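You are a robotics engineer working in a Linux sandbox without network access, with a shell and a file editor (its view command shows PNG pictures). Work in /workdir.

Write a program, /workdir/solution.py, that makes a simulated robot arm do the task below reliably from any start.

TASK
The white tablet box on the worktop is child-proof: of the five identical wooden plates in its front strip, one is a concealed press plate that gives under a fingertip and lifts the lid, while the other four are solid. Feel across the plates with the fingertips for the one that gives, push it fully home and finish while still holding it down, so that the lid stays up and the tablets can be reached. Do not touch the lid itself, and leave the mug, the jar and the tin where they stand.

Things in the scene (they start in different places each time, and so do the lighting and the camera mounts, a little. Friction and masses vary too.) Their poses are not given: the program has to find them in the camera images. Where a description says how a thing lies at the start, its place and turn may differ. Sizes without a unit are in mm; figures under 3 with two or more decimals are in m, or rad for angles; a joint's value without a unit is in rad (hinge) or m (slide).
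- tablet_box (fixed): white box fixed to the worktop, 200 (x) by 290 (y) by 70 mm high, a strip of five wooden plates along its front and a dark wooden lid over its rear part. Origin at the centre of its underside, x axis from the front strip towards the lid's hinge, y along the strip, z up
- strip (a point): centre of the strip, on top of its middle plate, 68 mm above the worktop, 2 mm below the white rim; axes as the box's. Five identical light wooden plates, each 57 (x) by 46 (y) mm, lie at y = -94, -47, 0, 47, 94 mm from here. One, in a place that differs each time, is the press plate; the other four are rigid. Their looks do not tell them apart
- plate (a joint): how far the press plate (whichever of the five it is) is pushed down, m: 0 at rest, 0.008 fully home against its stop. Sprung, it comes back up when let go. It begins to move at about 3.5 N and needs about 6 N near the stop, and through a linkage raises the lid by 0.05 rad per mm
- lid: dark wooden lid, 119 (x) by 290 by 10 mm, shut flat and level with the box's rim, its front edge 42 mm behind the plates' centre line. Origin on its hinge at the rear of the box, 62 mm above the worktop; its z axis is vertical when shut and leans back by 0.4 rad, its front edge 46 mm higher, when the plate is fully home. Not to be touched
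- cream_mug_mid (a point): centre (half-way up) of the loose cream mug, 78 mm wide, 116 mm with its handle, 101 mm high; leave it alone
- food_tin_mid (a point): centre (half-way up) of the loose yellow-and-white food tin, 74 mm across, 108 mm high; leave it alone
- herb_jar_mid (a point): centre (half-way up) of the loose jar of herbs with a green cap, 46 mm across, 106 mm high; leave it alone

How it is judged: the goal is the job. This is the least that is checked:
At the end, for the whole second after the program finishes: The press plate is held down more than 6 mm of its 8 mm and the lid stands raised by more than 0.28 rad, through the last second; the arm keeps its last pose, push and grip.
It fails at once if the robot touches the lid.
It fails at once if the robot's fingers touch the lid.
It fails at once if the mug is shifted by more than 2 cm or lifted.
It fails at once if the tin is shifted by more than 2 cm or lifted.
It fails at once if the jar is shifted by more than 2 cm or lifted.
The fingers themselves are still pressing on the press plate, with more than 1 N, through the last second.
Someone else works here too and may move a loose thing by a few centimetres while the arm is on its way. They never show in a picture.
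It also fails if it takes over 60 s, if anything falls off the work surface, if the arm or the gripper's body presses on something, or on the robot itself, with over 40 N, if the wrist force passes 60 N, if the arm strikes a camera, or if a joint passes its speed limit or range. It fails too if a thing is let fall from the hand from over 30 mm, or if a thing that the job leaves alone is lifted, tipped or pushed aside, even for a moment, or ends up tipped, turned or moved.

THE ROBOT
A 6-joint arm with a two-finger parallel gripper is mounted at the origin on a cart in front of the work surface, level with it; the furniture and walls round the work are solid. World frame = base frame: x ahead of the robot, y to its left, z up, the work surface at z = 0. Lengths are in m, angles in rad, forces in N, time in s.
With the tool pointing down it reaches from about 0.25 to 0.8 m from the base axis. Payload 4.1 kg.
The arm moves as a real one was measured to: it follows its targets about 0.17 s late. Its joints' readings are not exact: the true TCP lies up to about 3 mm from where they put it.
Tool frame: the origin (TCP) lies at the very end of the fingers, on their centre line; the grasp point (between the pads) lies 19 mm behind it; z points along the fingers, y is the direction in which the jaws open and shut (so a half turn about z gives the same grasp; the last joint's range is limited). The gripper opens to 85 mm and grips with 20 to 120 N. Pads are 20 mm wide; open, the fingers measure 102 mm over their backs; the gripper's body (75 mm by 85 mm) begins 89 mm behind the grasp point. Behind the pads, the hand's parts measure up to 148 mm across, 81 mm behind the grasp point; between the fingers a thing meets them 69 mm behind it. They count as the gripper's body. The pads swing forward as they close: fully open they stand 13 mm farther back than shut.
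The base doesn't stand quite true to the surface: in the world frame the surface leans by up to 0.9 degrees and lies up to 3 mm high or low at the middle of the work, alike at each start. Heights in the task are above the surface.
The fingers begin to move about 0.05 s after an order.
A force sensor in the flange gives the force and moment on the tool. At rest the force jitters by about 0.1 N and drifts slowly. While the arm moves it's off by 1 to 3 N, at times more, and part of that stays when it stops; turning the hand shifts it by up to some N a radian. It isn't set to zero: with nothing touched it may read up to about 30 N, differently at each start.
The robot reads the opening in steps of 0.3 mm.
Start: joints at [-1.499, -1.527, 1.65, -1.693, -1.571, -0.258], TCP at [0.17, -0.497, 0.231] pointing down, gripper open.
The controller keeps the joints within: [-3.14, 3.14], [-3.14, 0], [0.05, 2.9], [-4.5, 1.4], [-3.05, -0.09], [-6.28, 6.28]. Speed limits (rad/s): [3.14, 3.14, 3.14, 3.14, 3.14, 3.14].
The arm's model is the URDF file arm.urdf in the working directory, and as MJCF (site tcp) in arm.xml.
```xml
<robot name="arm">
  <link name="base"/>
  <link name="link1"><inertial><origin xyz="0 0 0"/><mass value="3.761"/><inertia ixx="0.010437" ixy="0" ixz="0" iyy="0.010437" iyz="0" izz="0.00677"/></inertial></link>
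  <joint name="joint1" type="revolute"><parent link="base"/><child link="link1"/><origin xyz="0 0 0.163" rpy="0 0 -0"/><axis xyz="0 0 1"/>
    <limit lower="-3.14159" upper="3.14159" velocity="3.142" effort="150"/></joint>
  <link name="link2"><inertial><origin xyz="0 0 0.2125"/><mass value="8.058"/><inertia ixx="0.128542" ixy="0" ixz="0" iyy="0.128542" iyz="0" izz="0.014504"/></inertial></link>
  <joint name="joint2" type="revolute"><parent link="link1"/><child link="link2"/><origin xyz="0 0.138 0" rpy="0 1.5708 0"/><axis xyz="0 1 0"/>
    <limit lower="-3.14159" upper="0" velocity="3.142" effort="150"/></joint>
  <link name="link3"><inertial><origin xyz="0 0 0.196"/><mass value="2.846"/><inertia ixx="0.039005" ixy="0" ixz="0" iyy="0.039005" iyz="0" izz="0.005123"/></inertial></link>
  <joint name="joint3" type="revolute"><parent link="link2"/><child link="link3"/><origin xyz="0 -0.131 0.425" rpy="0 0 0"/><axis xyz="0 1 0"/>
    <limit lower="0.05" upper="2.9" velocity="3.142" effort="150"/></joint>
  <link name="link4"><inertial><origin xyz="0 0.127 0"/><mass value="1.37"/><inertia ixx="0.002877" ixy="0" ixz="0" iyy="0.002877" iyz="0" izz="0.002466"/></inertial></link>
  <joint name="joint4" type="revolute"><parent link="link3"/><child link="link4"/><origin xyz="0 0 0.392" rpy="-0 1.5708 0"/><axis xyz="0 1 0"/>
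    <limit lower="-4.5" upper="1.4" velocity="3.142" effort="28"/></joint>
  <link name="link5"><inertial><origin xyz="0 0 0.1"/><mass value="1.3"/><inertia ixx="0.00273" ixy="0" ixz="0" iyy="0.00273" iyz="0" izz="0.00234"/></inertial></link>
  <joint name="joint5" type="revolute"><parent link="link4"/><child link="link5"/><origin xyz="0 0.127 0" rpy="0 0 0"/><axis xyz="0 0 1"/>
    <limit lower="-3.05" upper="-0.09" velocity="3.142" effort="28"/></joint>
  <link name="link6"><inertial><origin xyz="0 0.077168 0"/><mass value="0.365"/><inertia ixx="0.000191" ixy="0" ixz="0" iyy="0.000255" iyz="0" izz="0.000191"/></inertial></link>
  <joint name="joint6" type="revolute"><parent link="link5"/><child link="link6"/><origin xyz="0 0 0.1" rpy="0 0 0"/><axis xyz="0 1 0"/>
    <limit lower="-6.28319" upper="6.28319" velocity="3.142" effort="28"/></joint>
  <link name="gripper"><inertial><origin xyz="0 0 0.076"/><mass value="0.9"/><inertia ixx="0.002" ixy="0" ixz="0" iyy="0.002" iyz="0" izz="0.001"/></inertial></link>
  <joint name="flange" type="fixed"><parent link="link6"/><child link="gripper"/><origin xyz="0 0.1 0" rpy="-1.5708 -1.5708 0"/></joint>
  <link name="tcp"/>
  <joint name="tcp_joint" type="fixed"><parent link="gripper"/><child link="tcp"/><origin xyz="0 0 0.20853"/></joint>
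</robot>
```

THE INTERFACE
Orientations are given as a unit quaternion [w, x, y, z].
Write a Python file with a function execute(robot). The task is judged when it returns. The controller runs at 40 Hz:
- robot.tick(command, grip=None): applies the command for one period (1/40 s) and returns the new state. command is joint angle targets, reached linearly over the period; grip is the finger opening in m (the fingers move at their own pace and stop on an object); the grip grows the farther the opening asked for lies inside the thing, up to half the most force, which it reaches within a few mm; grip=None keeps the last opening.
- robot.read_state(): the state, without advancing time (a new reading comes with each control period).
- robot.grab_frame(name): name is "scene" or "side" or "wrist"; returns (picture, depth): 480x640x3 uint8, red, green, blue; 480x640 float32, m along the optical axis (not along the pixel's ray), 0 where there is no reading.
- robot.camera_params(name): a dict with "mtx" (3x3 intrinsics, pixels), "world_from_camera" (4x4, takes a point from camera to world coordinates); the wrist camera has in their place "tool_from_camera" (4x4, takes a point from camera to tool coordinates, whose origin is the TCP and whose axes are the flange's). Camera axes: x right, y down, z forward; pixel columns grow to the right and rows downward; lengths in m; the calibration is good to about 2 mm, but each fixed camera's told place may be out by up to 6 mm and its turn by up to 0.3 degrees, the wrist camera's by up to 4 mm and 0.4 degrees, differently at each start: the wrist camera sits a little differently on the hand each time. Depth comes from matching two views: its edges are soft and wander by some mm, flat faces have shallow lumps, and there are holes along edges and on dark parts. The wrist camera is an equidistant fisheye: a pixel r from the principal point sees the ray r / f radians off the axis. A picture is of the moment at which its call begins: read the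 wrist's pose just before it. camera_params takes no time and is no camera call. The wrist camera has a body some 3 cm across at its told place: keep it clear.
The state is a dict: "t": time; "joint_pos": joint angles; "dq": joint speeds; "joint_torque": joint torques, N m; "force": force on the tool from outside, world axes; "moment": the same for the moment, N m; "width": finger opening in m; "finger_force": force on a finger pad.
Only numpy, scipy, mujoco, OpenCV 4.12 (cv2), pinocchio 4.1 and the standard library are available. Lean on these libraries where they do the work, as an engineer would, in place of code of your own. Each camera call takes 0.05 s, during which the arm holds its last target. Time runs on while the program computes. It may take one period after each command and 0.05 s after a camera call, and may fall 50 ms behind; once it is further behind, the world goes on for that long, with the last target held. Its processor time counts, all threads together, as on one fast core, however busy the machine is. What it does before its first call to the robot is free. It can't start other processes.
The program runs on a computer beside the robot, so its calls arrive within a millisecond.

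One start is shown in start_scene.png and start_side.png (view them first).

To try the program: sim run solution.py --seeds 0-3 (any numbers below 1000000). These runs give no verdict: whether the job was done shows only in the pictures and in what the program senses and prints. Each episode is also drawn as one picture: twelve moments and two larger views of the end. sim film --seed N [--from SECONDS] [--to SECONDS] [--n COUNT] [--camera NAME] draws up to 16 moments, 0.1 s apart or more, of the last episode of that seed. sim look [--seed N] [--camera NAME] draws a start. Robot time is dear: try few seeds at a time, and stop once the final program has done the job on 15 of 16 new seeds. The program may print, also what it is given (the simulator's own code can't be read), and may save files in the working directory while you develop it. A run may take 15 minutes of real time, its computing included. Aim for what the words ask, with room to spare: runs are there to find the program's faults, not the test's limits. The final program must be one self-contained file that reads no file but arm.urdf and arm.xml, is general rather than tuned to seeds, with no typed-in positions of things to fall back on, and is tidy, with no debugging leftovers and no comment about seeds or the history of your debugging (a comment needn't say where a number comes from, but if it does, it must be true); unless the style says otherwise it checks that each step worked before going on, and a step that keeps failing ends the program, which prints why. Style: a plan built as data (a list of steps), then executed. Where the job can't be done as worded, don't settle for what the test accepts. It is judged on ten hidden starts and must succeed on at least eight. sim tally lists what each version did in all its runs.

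View /workdir/start_scene.png

View /workdir/start_side.png

```bash
cd /workdir; ls -la; cat arm.xml; sim --help; nproc
```

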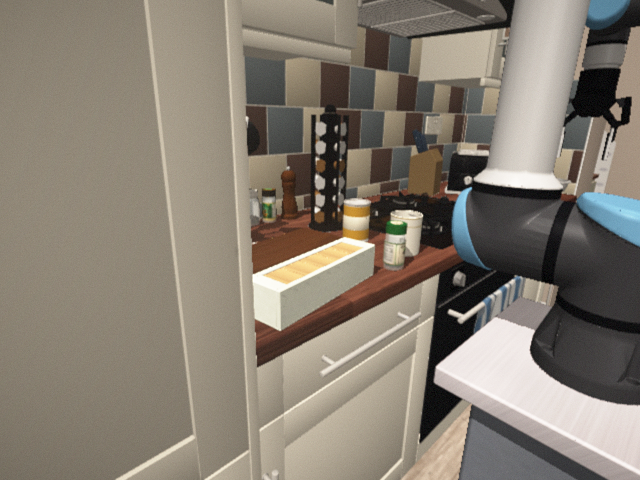

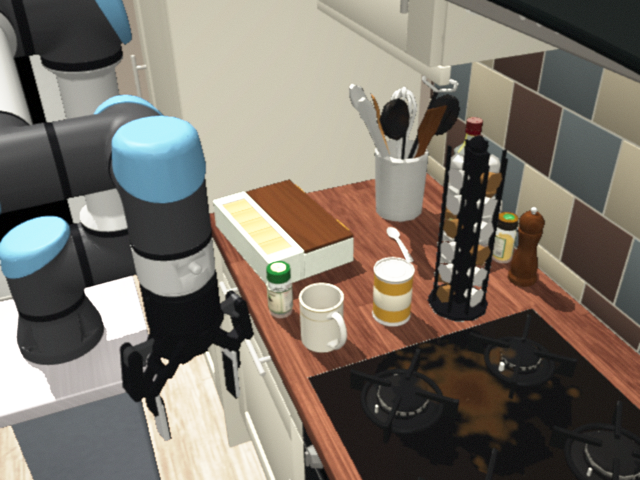

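```text
total 980
drwxr-xr-x  3 agent agent   4096 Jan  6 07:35 .
drwxr-xr-x 23 root  root    4096 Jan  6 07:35 ..
-rw-r--r--  1 agent agent   2854 Jan  1  1970 arm.urdf
-rw-r--r--  1 agent agent   1909 Jan  1  1970 arm.xml
drwxr-xr-x  2 agent agent   4096 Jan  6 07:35 pics
-rw-r--r--  1 agent agent 508147 Jan  1  1970 start_scene.png
-rw-r--r--  1 agent agent 470987 Jan  1  1970 start_side.png
<mujoco model="arm">
  <compiler angle="radian" eulerseq="XYZ"/>
  <worldbody>
    <body name="link1" pos="0 0 0.163" euler="0 0 -0">
      <joint name="joint1" axis="0 0 1" range="-3.14159 3.14159" armature="2.92"/>
      <inertial pos="0 0 0" mass="3.761" fullinertia="0.010437 0.010437 0.00677 0 0 0"/>
      <body name="link2" pos="0 0.138 0" euler="0 1.5708 0">
        <joint name="joint2" axis="0 1 0" range="-3.14159 0" armature="2.92"/>
        <inertial pos="0 0 0.2125" mass="8.058" fullinertia="0.128542 0.128542 0.014504 0 0 0"/>
        <body name="link3" pos="0 -0.131 0.425" euler="0 0 0">
          <joint name="joint3" axis="0 1 0" range="0.05 2.9" armature="2.59"/>
          <inertial pos="0 0 0.196" mass="2.846" fullinertia="0.039005 0.039005 0.005123 0 0 0"/>
          <body name="link4" pos="0 0 0.392" euler="-0 1.5708 0">
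            <joint name="joint4" axis="0 1 0" range="-4.5 1.4" armature="0.303"/>
            <inertial pos="0 0.127 0" mass="1.37" fullinertia="0.002877 0.002877 0.002466 0 0 0"/>
            <body name="link5" pos="0 0.127 0" euler="0 0 0">
              <joint name="joint5" axis="0 0 1" range="-3.05 -0.09" armature="0.298"/>
              <inertial pos="0 0 0.1" mass="1.3" fullinertia="0.00273 0.00273 0.00234 0 0 0"/>
              <body name="link6" pos="0 0 0.1" euler="0 0 0">
                <joint name="joint6" axis="0 1 0" range="-6.28319 6.28319" armature="0.292"/>
                <inertial pos="0 0.077168 0" mass="0.365" fullinertia="0.000191 0.000255 0.000191 0 0 0"/>
                <body name="gripper" pos="0 0.1 0" euler="-1.5708 -1.5708 0">
                  <inertial pos="0 0 0.076" mass="0.9" diaginertia="0.002 0.002 0.001"/>
                  <site name="tcp" pos="0 0 0.20853"/>
                </body>
              </body>
            </body>
          </body>
        </body>
      </body>
    </body>
  </worldbody>
</mujoco>usage: sim [-h] {run,look,film,tally} ...

positional arguments:
  {run,look,film,tally}

options:
  -h, --help            show this help message and exit
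4
```

```bash
cd /workdir; sim run --help; sim look --help; sim film --help; mkdir -p dev; cat > dev/grab.py <<'E'
import numpy as np, pickle, time
def execute(robot):
    d={}
    for n in ("scene","side","wrist"):
        d[n]=(robot.grab_frame(n),robot.camera_params(n))
    d['s']=robot.read_state()
    print(d['s'])
    for n in ("scene","side","wrist"): print(d[n][1])
    pickle.dump(d,open(f"/workdir/dev/g_{time.time():.3f}.pkl","wb"))
E
sim run dev/grab.py --seeds 0-3; ls dev pics
```

```text
usage: sim run [-h] [--seeds SEEDS] [--film] program

positional arguments:
  program

options:
  -h, --help     show this help message and exit
  --seeds SEEDS
  --film
usage: sim look [-h] [--seed SEED] [--camera CAMERA]

options:
  -h, --help       show this help message and exit
  --seed SEED
  --camera CAMERA
usage: sim film [-h] [--seed SEED] [--from START] [--to STOP] [--n N]
                [--camera CAMERA]

options:
  -h, --help       show this help message and exit
  --seed SEED
  --from START
  --to STOP
  --n N
  --camera CAMERA
seed 0: ran (1.45 s)
  peaks (forces smoothed over 0.04 s; joint_speed as a share of its limit): {'wrist_N': 0.02, 'joint_speed': 0.0}
  printed:
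    {'t': 0.15, 'joint_pos': array([-1.4991  , -1.527096,  1.649604, -1.6932  , -1.5708  , -0.258096]), 'dq': array([-2.02162067e-04,  6.58140396e-05,  6.58139444e-04,  1.24000165e-03,
           -5.58089883e-04,  4.07680994e-04]), 'joint_torque': array([  0.04219529, -24.49973256, -23.02293831,  -2.56042311,
             0.02490086,  -0.03558951]), 'force': array([  3.67835332,   6.51200803, -10.81417102]), 'moment': array([ 0.21626084, -0.02775933,  0.06291593]), 'finger_force': 0.0, 'width': 0.085492}
    {'mtx': array([[371.4076591 ,   0.        , 322.28495988],
           [  0.        , 371.4076591 , 239.01016491],
           [  0.        ,   0.        ,   1.        ]]), 'world_from_camera': array([[-0.72337754, -0.20047421,  0.66070797, -0.04335629],
           [-0.68985739,  0.24958154, -0.67956298,  0.54098771],
           [-0.02866566, -0.94737487, -0.3188403 ,  0.33081197],
           [ 0.        ,  0.        ,  0.        ,  1.        ]])}
    {'mtx': array([[646.09737835,   0.        , 327.68810196],
           [  0.        , 646.09737835, 235.55509376],
           [  0.        ,   0.        ,   1.        ]]), 'world_from_camera': array([[ 0.9166089 , -0.24961387,  0.31228358,  0.11241452],
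           [-0.39860784, -0.51071635,  0.76176151, -1.01692906],
           [-0.03065791, -0.82271607, -0.56762519,  0.81268062],
           [ 0.        ,  0.        ,  0.        ,  1.        ]])}
    {'mtx': array([[406.7035178 ,   0.        , 311.05529725],
           [  0.        , 406.7035178 , 238.29982474],
           [  0.        ,   0.        ,   1.        ]]), 'tool_from_camera': array([[-2.08646551e-04, -9.67345559e-01, -2.53461092e-01,
             7.49091234e-02],
           [ 9.99999760e-01, -3.44068513e-05, -6.91874183e-04,
             4.92400666e-03],
           [ 6.60560621e-04, -2.53461175e-01,  9.67345335e-01,
            -1.88750997e-01],
           [ 0.00000000e+00,  0.00000000e+00,  0.00000000e+00,
             1.00000000e+00]])}
seed 1: ran (1.45 s)
  peaks (forces smoothed over 0.04 s; joint_speed as a share of its limit): {'wrist_N': 0.02, 'joint_speed': 0.0}
  printed:
    {'t': 0.15, 'joint_pos': array([-1.4991  , -1.527096,  1.649604, -1.6932  , -1.5708  , -0.258096]), 'dq': array([-0.00063642,  0.00157897, -0.00072069,  0.00087652, -0.00069528,
           -0.00131161]), 'joint_torque': array([-6.95447146e-02, -2.45434686e+01, -2.30110274e+01, -2.64694909e+00,
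            2.69849859e-02, -1.83087804e-03]), 'force': array([ 0.84856315, -6.6211346 , -2.78175005]), 'moment': array([ 0.01868488, -0.00325963,  0.01352304]), 'finger_force': 0.0, 'width': 0.085492}
    {'mtx': array([[371.4076591 ,   0.        , 322.28495988],
           [  0.        , 371.4076591 , 239.01016491],
           [  0.        ,   0.        ,   1.        ]]), 'world_from_camera': array([[-0.69427624, -0.2283838 ,  0.68251105, -0.02716643],
           [-0.7196592 ,  0.2314118 , -0.65462907,  0.55934223],
           [-0.00843443, -0.94566877, -0.32502221,  0.33357437],
           [ 0.        ,  0.        ,  0.        ,  1.        ]])}
    {'mtx': array([[646.09737835,   0.        , 327.68810196],
           [  0.        , 646.09737835, 235.55509376],
           [  0.        ,   0.        ,   1.        ]]), 'world_from_camera': array([[ 0.92318126, -0.24276795,  0.29799344,  0.13015691],
           [-0.38387519, -0.5432229 ,  0.74669185, -1.01219608],
           [-0.01939599, -0.80372421, -0.59468579,  0.83581542],
           [ 0.        ,  0.        ,  0.        ,  1.        ]])}
    {'mtx': array([[406.7035178 ,   0.        , 311.05529725],
           [  0.        , 406.7035178 , 238.29982474],
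           [  0.        ,   0.        ,   1.        ]]), 'tool_from_camera': array([[-2.08646551e-04, -9.67345559e-01, -2.53461092e-01,
             7.49090598e-02],
           [ 9.99999760e-01, -3.44068513e-05, -6.91874183e-04,
             4.92489841e-03],
           [ 6.60560621e-04, -2.53461175e-01,  9.67345335e-01,
            -1.88756004e-01],
           [ 0.00000000e+00,  0.00000000e+00,  0.00000000e+00,
             1.00000000e+00]])}
seed 2: ran (1.45 s)
  peaks (forces smoothed over 0.04 s; joint_speed as a share of its limit): {'wrist_N': 0.02, 'joint_speed': 0.0}
  printed:
    {'t': 0.15, 'joint_pos': array([-1.4991  , -1.527096,  1.649604, -1.6932  , -1.5708  , -0.258108]), 'dq': array([-1.14580621e-03,  6.75631663e-04,  9.29112281e-04,  8.70050451e-05,
            1.06864568e-03, -5.10842494e-04]), 'joint_torque': array([ -0.05712528, -24.45956391, -22.9516134 ,  -2.56520693,
            -0.03614374,  -0.03442622]), 'force': array([-0.33935274, -2.13692288, -9.33215971]), 'moment': array([ 0.0507889 , -0.13329704,  0.03209648]), 'finger_force': 0.0, 'width': 0.085492}
    {'mtx': array([[371.4076591 ,   0.        , 322.28495988],
           [  0.        , 371.4076591 , 239.01016491],
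           [  0.        ,   0.        ,   1.        ]]), 'world_from_camera': array([[-0.70512121, -0.23390802,  0.66939608, -0.04796178],
           [-0.70908561,  0.2343262 , -0.665048  ,  0.54059167],
           [-0.00129698, -0.94359858, -0.33108918,  0.33943228],
           [ 0.        ,  0.        ,  0.        ,  1.        ]])}
    {'mtx': array([[646.09737835,   0.        , 327.68810196],
           [  0.        , 646.09737835, 235.55509376],
           [  0.        ,   0.        ,   1.        ]]), 'world_from_camera': array([[ 0.92296545, -0.23511531,  0.30472212,  0.13520172],
           [-0.38403733, -0.51012862,  0.76959998, -1.01719338],
           [-0.02549727, -0.82733886, -0.56112415,  0.83081143],
           [ 0.        ,  0.        ,  0.        ,  1.        ]])}
    {'mtx': array([[406.7035178 ,   0.        , 311.05529725],
           [  0.        , 406.7035178 , 238.29982474],
           [  0.        ,   0.        ,   1.        ]]), 'tool_from_camera': array([[-2.08646551e-04, -9.67345559e-01, -2.53461092e-01,
             7.49029764e-02],
           [ 9.99999760e-01, -3.44068513e-05, -6.91874183e-04,
             4.93065115e-03],
           [ 6.60560621e-04, -2.53461175e-01,  9.67345335e-01,
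            -1.88764022e-01],
           [ 0.00000000e+00,  0.00000000e+00,  0.00000000e+00,
             1.00000000e+00]])}
seed 3: ran (1.45 s)
  peaks (forces smoothed over 0.04 s; joint_speed as a share of its limit): {'wrist_N': 0.02, 'joint_speed': 0.0}
  printed:
    {'t': 0.15, 'joint_pos': array([-1.4991  , -1.527096,  1.649604, -1.6932  , -1.5708  , -0.258096]), 'dq': array([-0.00054276, -0.00056407,  0.00065583,  0.00122331,  0.00048733,
           -0.00011811]), 'joint_torque': array([-2.10578836e-02, -2.44750113e+01, -2.30725294e+01, -2.48913729e+00,
            5.43792163e-02,  5.79855917e-02]), 'force': array([3.19935457, 0.24266057, 0.80009061]), 'moment': array([-0.00148339, -0.03580499,  0.02190734]), 'finger_force': 0.0, 'width': 0.085492}
    {'mtx': array([[371.4076591 ,   0.        , 322.28495988],
           [  0.        , 371.4076591 , 239.01016491],
           [  0.        ,   0.        ,   1.        ]]), 'world_from_camera': array([[-0.69267552, -0.24348404,  0.67890806, -0.03837912],
           [-0.72099079,  0.20855189, -0.66081645,  0.55221985],
           [ 0.0193107 , -0.94721784, -0.32000854,  0.34376025],
           [ 0.        ,  0.        ,  0.        ,  1.        ]])}
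    {'mtx': array([[646.09737835,   0.        , 327.68810196],
           [  0.        , 646.09737835, 235.55509376],
           [  0.        ,   0.        ,   1.        ]]), 'world_from_camera': array([[ 0.92717429, -0.20371597,  0.31440044,  0.11213196],
           [-0.37434309, -0.53664478,  0.75622723, -1.01961397],
           [ 0.0146658 , -0.81884808, -0.57382291,  0.82764004],
           [ 0.        ,  0.        ,  0.        ,  1.        ]])}
    {'mtx': array([[406.7035178 ,   0.        , 311.05529725],
           [  0.        , 406.7035178 , 238.29982474],
           [  0.        ,   0.        ,   1.        ]]), 'tool_from_camera': array([[-2.08646551e-04, -9.67345559e-01, -2.53461092e-01,
             7.49066958e-02],
           [ 9.99999760e-01, -3.44068513e-05, -6.91874183e-04,
             4.92620703e-03],
           [ 6.60560621e-04, -2.53461175e-01,  9.67345335e-01,
            -1.88753785e-01],
           [ 0.00000000e+00,  0.00000000e+00,  0.00000000e+00,
             1.00000000e+00]])}
4 run
dev:
g_1799220952.462.pkl
g_1799220952.516.pkl
g_1799220952.553.pkl
g_1799220952.566.pkl
grab.py

pics:
```

```bash
cd /workdir; cat > dev/top.py <<'E'
import numpy as np, pickle, glob, cv2
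def cloud(fr,p):
    img,dep=fr; K=p['mtx']; T=p['world_from_camera']
    v,u=np.nonzero(dep>0); z=dep[v,u]
    P=np.c_[(u-K[0,2])/K[0,0]*z,(v-K[1,2])/K[1,1]*z,z]@T[:3,:3].T+T[:3,3]
    return P,img[v,u]
rows=[]
for f in sorted(glob.glob('dev/g_*.pkl')):
    d=pickle.load(open(f,'rb'))
    P=np.vstack([cloud(*d[n])[0] for n in('scene','side')]);C=np.vstack([cloud(*d[n])[1] for n in('scene','side')])
    ims=[]
    for mode in (0,1):
        m=(P[:,2]>-.03)&(P[:,2]<(.2 if mode==0 else 1.2))
        p=P[m];c=C[m]; o=np.argsort(p[:,2] if mode==0 else p[:,2]);p=p[o];c=c[o]
        if mode: c=cv2.applyColorMap(np.clip(p[:,2]*255,0,255).astype(np.uint8)[:,None],cv2.COLORMAP_JET)[:,0,::-1]
        im=np.full((440,520,3),60,np.uint8)
        r=((1.1-p[:,0])*400).astype(int);cc=((.65-p[:,1])*400).astype(int)
        k=(r>=0)&(r<440)&(cc>=0)&(cc<520); im[r[k],cc[k]]=c[k]
        for x in np.arange(0,1.1,.1): cv2.putText(im,f"{x:.1f}",(0,int((1.1-x)*400)),0,.35,(0,255,0))
        for y in np.arange(-.6,.65,.1): cv2.putText(im,f"|{y:.1f}",(int((.65-y)*400),10),0,.33,(0,255,0))
        ims.append(im)
    rows.append(np.vstack(ims))
cv2.imwrite('dev/top.png',np.hstack(rows)[:,:,::-1])
d=pickle.load(open(f,'rb'))
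a=np.hstack([d[n][0][0] for n in('scene','side','wrist')])[:,:,::-1]
b=np.hstack([cv2.applyColorMap(np.clip(d[n][0][1]*150,0,255).astype(np.uint8),cv2.COLORMAP_JET) for n in('scene','side','wrist')])
cv2.imwrite('dev/raw.png',np.vstack([a,b]))
E
python3 dev/top.py
```

View /workdir/dev/top.png

View /workdir/dev/raw.png

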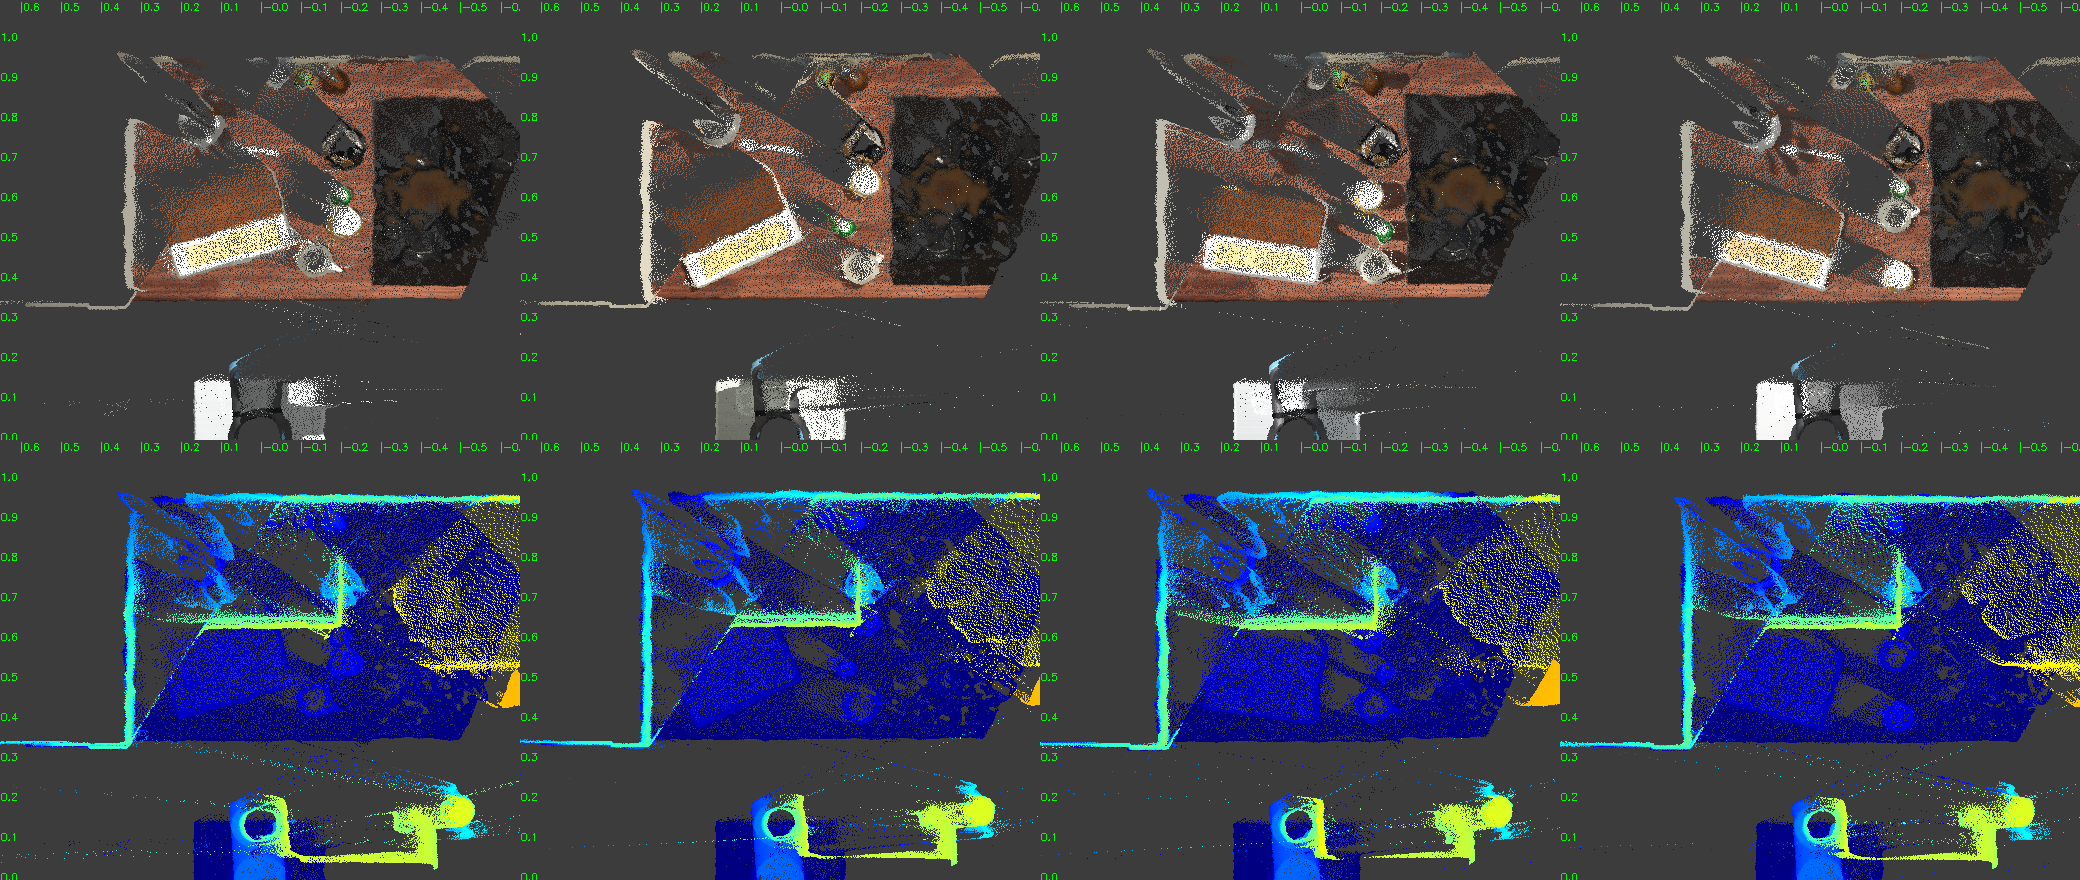

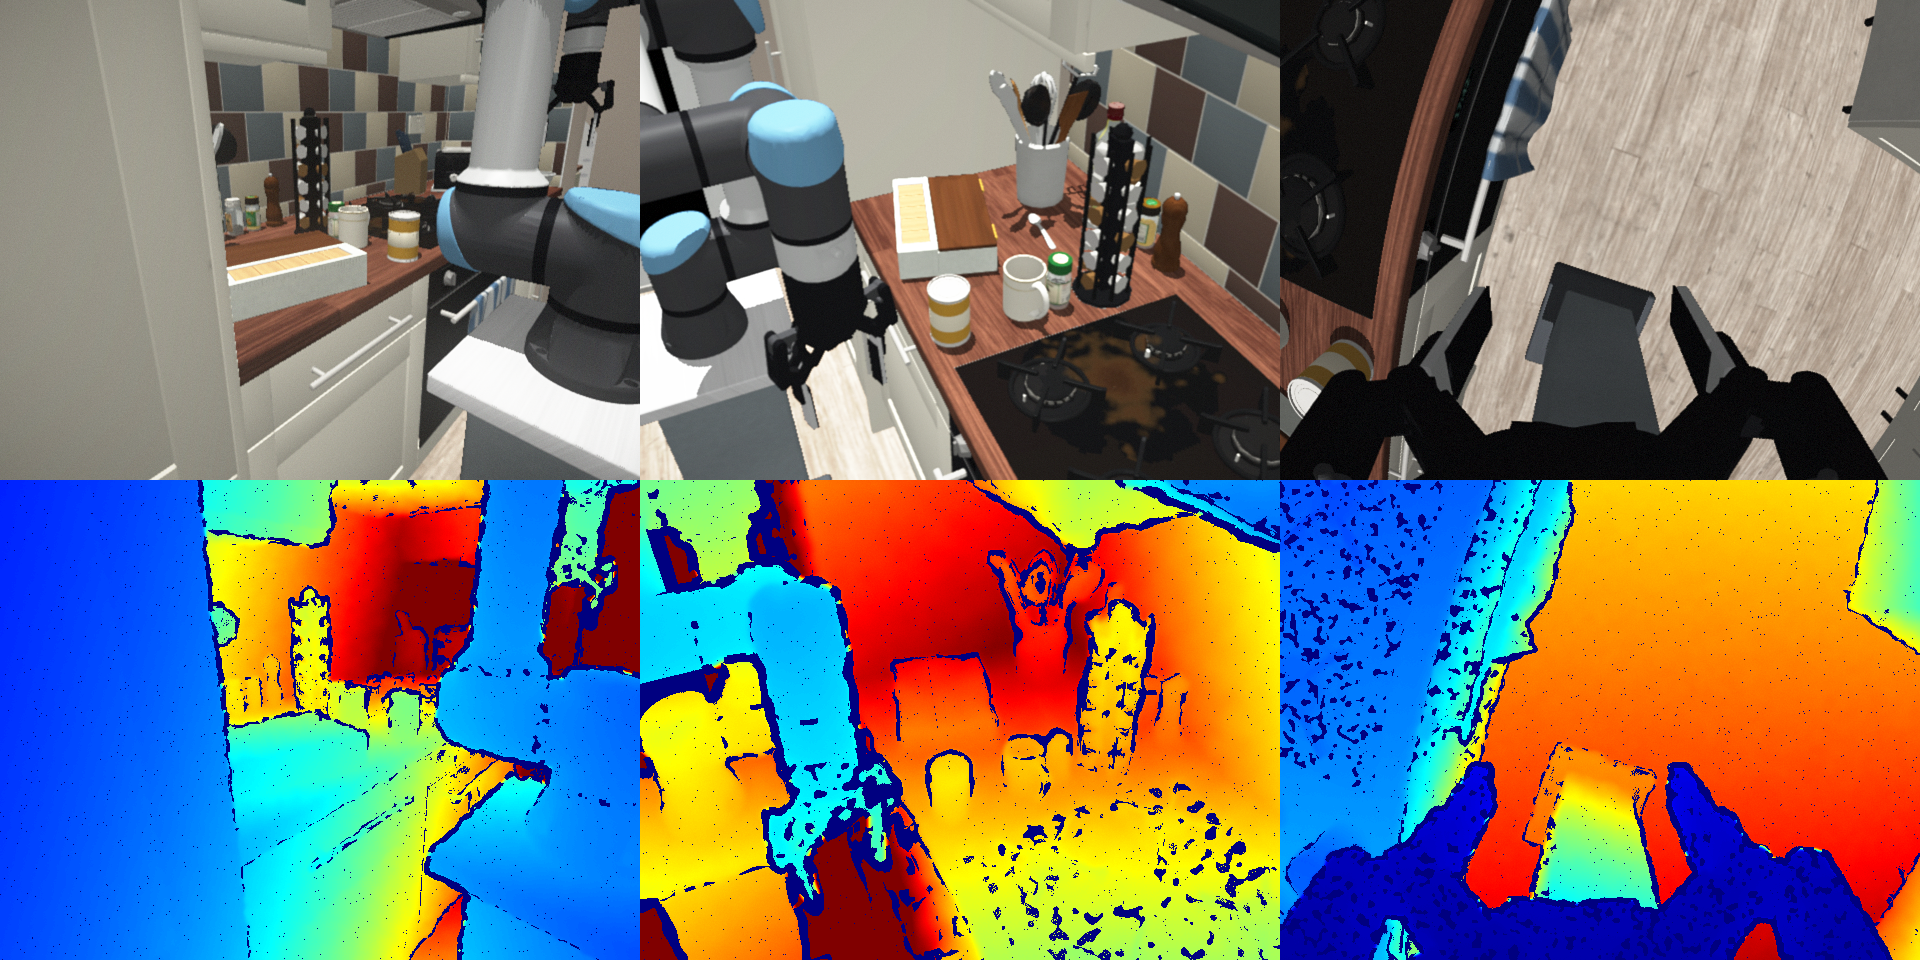

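```bash
cd /workdir; cat > solution.py <<'E'
"""Open the child-proof tablet box: feel for the plate that gives, push it home and hold it."""
from dataclasses import dataclass
from typing import Callable, NamedTuple

import cv2
import mujoco
import numpy as np
from scipy.spatial.transform import Rotation

DT = 1 / 40

# The box, in the strip's frame: origin on top of the middle plate, x towards the hinge (m).
STRIP_HEIGHT = 0.068
STRIP_SIZE = np.array([0.057, 0.234])
PLATE_YS = (-0.094, -0.047, 0.0, 0.047, 0.094)
BOX_FRONT_X, LID_FRONT_X, LID_REAR_X = -0.039, 0.042, 0.161
BOX_HALF_WIDTH = 0.145
PLATE_TRAVEL = 0.008

# Where the box is searched for: the arm's reach over the worktop.
SEARCH_X, SEARCH_Y = (0.25, 0.85), (-0.6, 0.6)

LOOK_HEIGHT = 0.14      # fingertips above the strip for the wrist camera's look


class StepFailed(Exception):
    """A step's own check did not pass."""


def frame_at(position, yaw):
    """Upright 4x4 frame at a position, turned about the vertical."""
    frame = np.eye(4)
    frame[:3, :3] = Rotation.from_euler("z", yaw).as_matrix()
    frame[:3, 3] = position
    return frame


def transform(frame, points):
    return np.asarray(points) @ frame[:3, :3].T + frame[:3, 3]


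# ---------------------------------------------------------------------------------- arm

class Arm:
    """Kinematics and smooth motion."""

    def __init__(self, robot):
        self.model = mujoco.MjModel.from_xml_path("arm.xml")
        self.data = mujoco.MjData(self.model)
        self.robot = robot
        self.state = robot.read_state()
        self.target = np.array(self.state["joint_pos"])

    def fk(self, q):
        self.data.qpos[:] = q
        mujoco.mj_kinematics(self.model, self.data)
        site = self.data.site("tcp")
        pose = np.eye(4)
        pose[:3, :3] = site.xmat.reshape(3, 3)
        pose[:3, 3] = site.xpos
        return pose

    def ik(self, pose):
        """Joint angles for a TCP pose, on the branch of the present target."""
        q = self.target.copy()
        jacobian = np.zeros((6, 6))
        for _ in range(100):
            now = self.fk(q)
            turn = Rotation.from_matrix(pose[:3, :3] @ now[:3, :3].T).as_rotvec()
            error = np.r_[pose[:3, 3] - now[:3, 3], turn]
            if np.linalg.norm(error) < 1e-6:
                low, high = self.model.jnt_range.T
                if np.all((q > low + 0.05) & (q < high - 0.05)):
                    return q
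                break
            mujoco.mj_comPos(self.model, self.data)
            mujoco.mj_jacSite(self.model, self.data, jacobian[:3], jacobian[3:], self.model.site("tcp").id)
            step = np.linalg.solve(jacobian.T @ jacobian + 1e-6 * np.eye(6), jacobian.T @ error)
            q += step * min(1.0, 0.2 / np.abs(step).max())
        raise StepFailed(f"{pose[:3, 3].round(3)} is out of reach")

    def tcp(self):
        return self.fk(self.state["joint_pos"])

    def tick(self, q, grip=None):
        self.target = q
        self.state = self.robot.tick(q, grip)

    def wait(self, seconds):
        """Hold still; returns the mean force felt meanwhile."""
        forces = []
        for _ in range(round(seconds / DT)):
            self.tick(self.target)
            forces.append(self.state["force"])
        return np.mean(forces, axis=0)

    @staticmethod
    def _ramp(seconds):
        """Minimum-jerk progress from 0 to 1, one value per period."""
        count = int(np.ceil(seconds / DT))
        s = np.arange(1, count + 1) / count
        return s ** 3 * (10 - 15 * s + 6 * s ** 2)

    def swing_to(self, pose, grip=None, speed=0.5):
        """Move in joint space at a mean joint speed (rad/s)."""
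        start, goal = self.target, self.ik(pose)
        for s in self._ramp(max(0.8, np.abs(goal - start).max() / speed)):
            self.tick(start + s * (goal - start), grip)

    def line_to(self, pose, speed=0.09):
        """Move the TCP in a straight line at a mean speed (m/s)."""
        start = self.fk(self.target)
        shift = pose[:3, 3] - start[:3, 3]
        turn = Rotation.from_matrix(pose[:3, :3] @ start[:3, :3].T).as_rotvec()
        between = np.eye(4)
        for s in self._ramp(max(0.4, np.linalg.norm(shift) / speed, np.linalg.norm(turn) / 0.5)):
            between[:3, :3] = Rotation.from_rotvec(s * turn).as_matrix() @ start[:3, :3]
            between[:3, 3] = start[:3, 3] + s * shift
            self.tick(self.ik(between))


# ------------------------------------------------------------------------------- vision

class View:
    """One camera's picture and depth, with the pose they were taken from."""

    def __init__(self, arm, name):
        params = arm.robot.camera_params(name)
        self.fisheye = name == "wrist"
        if self.fisheye:
            self.pose = arm.fk(arm.robot.read_state()["joint_pos"]) @ params["tool_from_camera"]
        else:
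            self.pose = np.array(params["world_from_camera"])
        self.mtx = np.array(params["mtx"])
        self.picture, self.depth = arm.robot.grab_frame(name)

    def sample(self, points):
        """Look along the rays through a grid of world points.

        Returns the colours seen and the world points really met (NaN without depth)."""
        local = transform(np.linalg.inv(self.pose), points)
        z = np.maximum(local[..., 2], 1e-6)
        xy = local[..., :2] / z[..., None]
        if self.fisheye:
            radius = np.maximum(np.linalg.norm(xy, axis=-1, keepdims=True), 1e-9)
            xy = xy * np.arctan(radius) / radius
        pixels = np.clip(xy * np.diag(self.mtx)[:2] + self.mtx[:2, 2], -10, 1e4).astype(np.float32)
        colour = cv2.remap(self.picture, pixels, None, cv2.INTER_LINEAR).astype(np.float32)
        depth = cv2.remap(self.depth, pixels, None, cv2.INTER_NEAREST)
        scale = np.where(depth > 0, depth / z, np.nan)
        return colour, transform(self.pose, local * scale[..., None])


def grid(x_range, y_range, cell, z=0.0):
    """Level grid of points; rows run along y and columns along x."""
    x, y = np.meshgrid(np.arange(*x_range, cell), np.arange(*y_range, cell))
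    return np.dstack([x, y, np.full_like(x, z)])


def find_box(views):
    """Rough strip frame: match the box's top (light front, dark lid) at the height it must have."""
    cell = 0.005
    points = grid(SEARCH_X, SEARCH_Y, cell, STRIP_HEIGHT)
    light = np.zeros(points.shape[:2], np.float32)
    dark = np.zeros_like(light)
    for view in views:
        colour, met = view.sample(points)
        level = np.abs(met[..., 2] - STRIP_HEIGHT) < 0.012
        if level.sum() < 100:
            continue
        green = colour[..., 1]
        split = np.mean(np.percentile(green[level], [10, 90]))
        light = np.maximum(light, level & (green > split))
        dark = np.maximum(dark, level & (green <= split))

    offsets = grid((-0.25, 0.25 + cell / 2), (-0.25, 0.25 + cell / 2), cell)
    best_score, best = -np.inf, None
    for yaw in np.radians(np.arange(-90, 91, 3)):
        x, y, _ = np.moveaxis(transform(frame_at((0, 0, 0), -yaw), offsets), -1, 0)
        across = np.abs(y) < BOX_HALF_WIDTH
        front = (across & (x > BOX_FRONT_X) & (x < LID_FRONT_X)).astype(np.float32)
        lid = (across & (x >= LID_FRONT_X) & (x < LID_REAR_X)).astype(np.float32)
        score = (cv2.filter2D(light, -1, front / front.sum(), borderType=cv2.BORDER_CONSTANT)
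                 + cv2.filter2D(dark, -1, lid / lid.sum(), borderType=cv2.BORDER_CONSTANT)) / 2
        _, top, _, (column, row) = cv2.minMaxLoc(score)
        if top > best_score:
            best_score, best = top, frame_at(points[row, column], yaw)
    if best_score < 0.6:
        raise StepFailed(f"nothing looks like the box (best match {best_score:.2f})")
    return best, best_score


def hand_pose(strip, x, y, z):
    """TCP pose at a point of the strip's frame: fingers down, jaws along the strip, camera over the lid."""
    local = np.diag([1.0, -1.0, -1.0, 1.0])
    local[:3, 3] = x, y, z
    return strip @ local
E
cat > dev/off.py <<'E'
import sys,glob,pickle,time; sys.path.insert(0,'/workdir')
from solution import *
def mk(fr,p):
    v=View.__new__(View); v.fisheye=False; v.pose=p['world_from_camera']; v.mtx=p['mtx']; v.picture,v.depth=fr; return v
for f in sorted(glob.glob('dev/g_*.pkl')):
    d=pickle.load(open(f,'rb'))
    for names in (('side','scene'),('side',),('scene',)):
        t=time.process_time()
        try:
            b,s=find_box([mk(*d[n]) for n in names]); print(names,b[:3,3].round(3),np.degrees(np.arctan2(b[1,0],b[0,0])).round(),round(s,2),time.process_time()-t)
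        except StepFailed as e: print(e)
E
python3 dev/off.py
```

```text
('side', 'scene') [0.485 0.06  0.068] 15.0 0.93 0.3868916560000001
('side',) [0.485 0.055 0.068] 15.0 0.9 0.22284541700000005
('scene',) [0.48  0.085 0.068] 15.0 0.8 0.21772652100000012
('side', 'scene') [0.47  0.095 0.068] 24.0 0.88 0.22082474500000004
('side',) [0.475 0.09  0.068] 24.0 0.78 0.2205373049999999
('scene',) [0.46  0.11  0.068] 24.0 0.76 0.22510689000000017
('side', 'scene') [0.445 0.09  0.068] -9.0 0.97 0.23250466900000033
('side',) [0.455 0.09  0.068] -9.0 0.93 0.22880732399999992
('scene',) [0.435 0.11  0.068] -9.0 0.79 0.23238471800000005
('side', 'scene') [0.445 0.11  0.068] -18.0 0.94 0.23704369299999994
('side',) [0.45  0.105 0.068] -15.0 0.89 0.23492352100000025
('scene',) [0.44  0.115 0.068] -12.0 0.75 0.232768509
```

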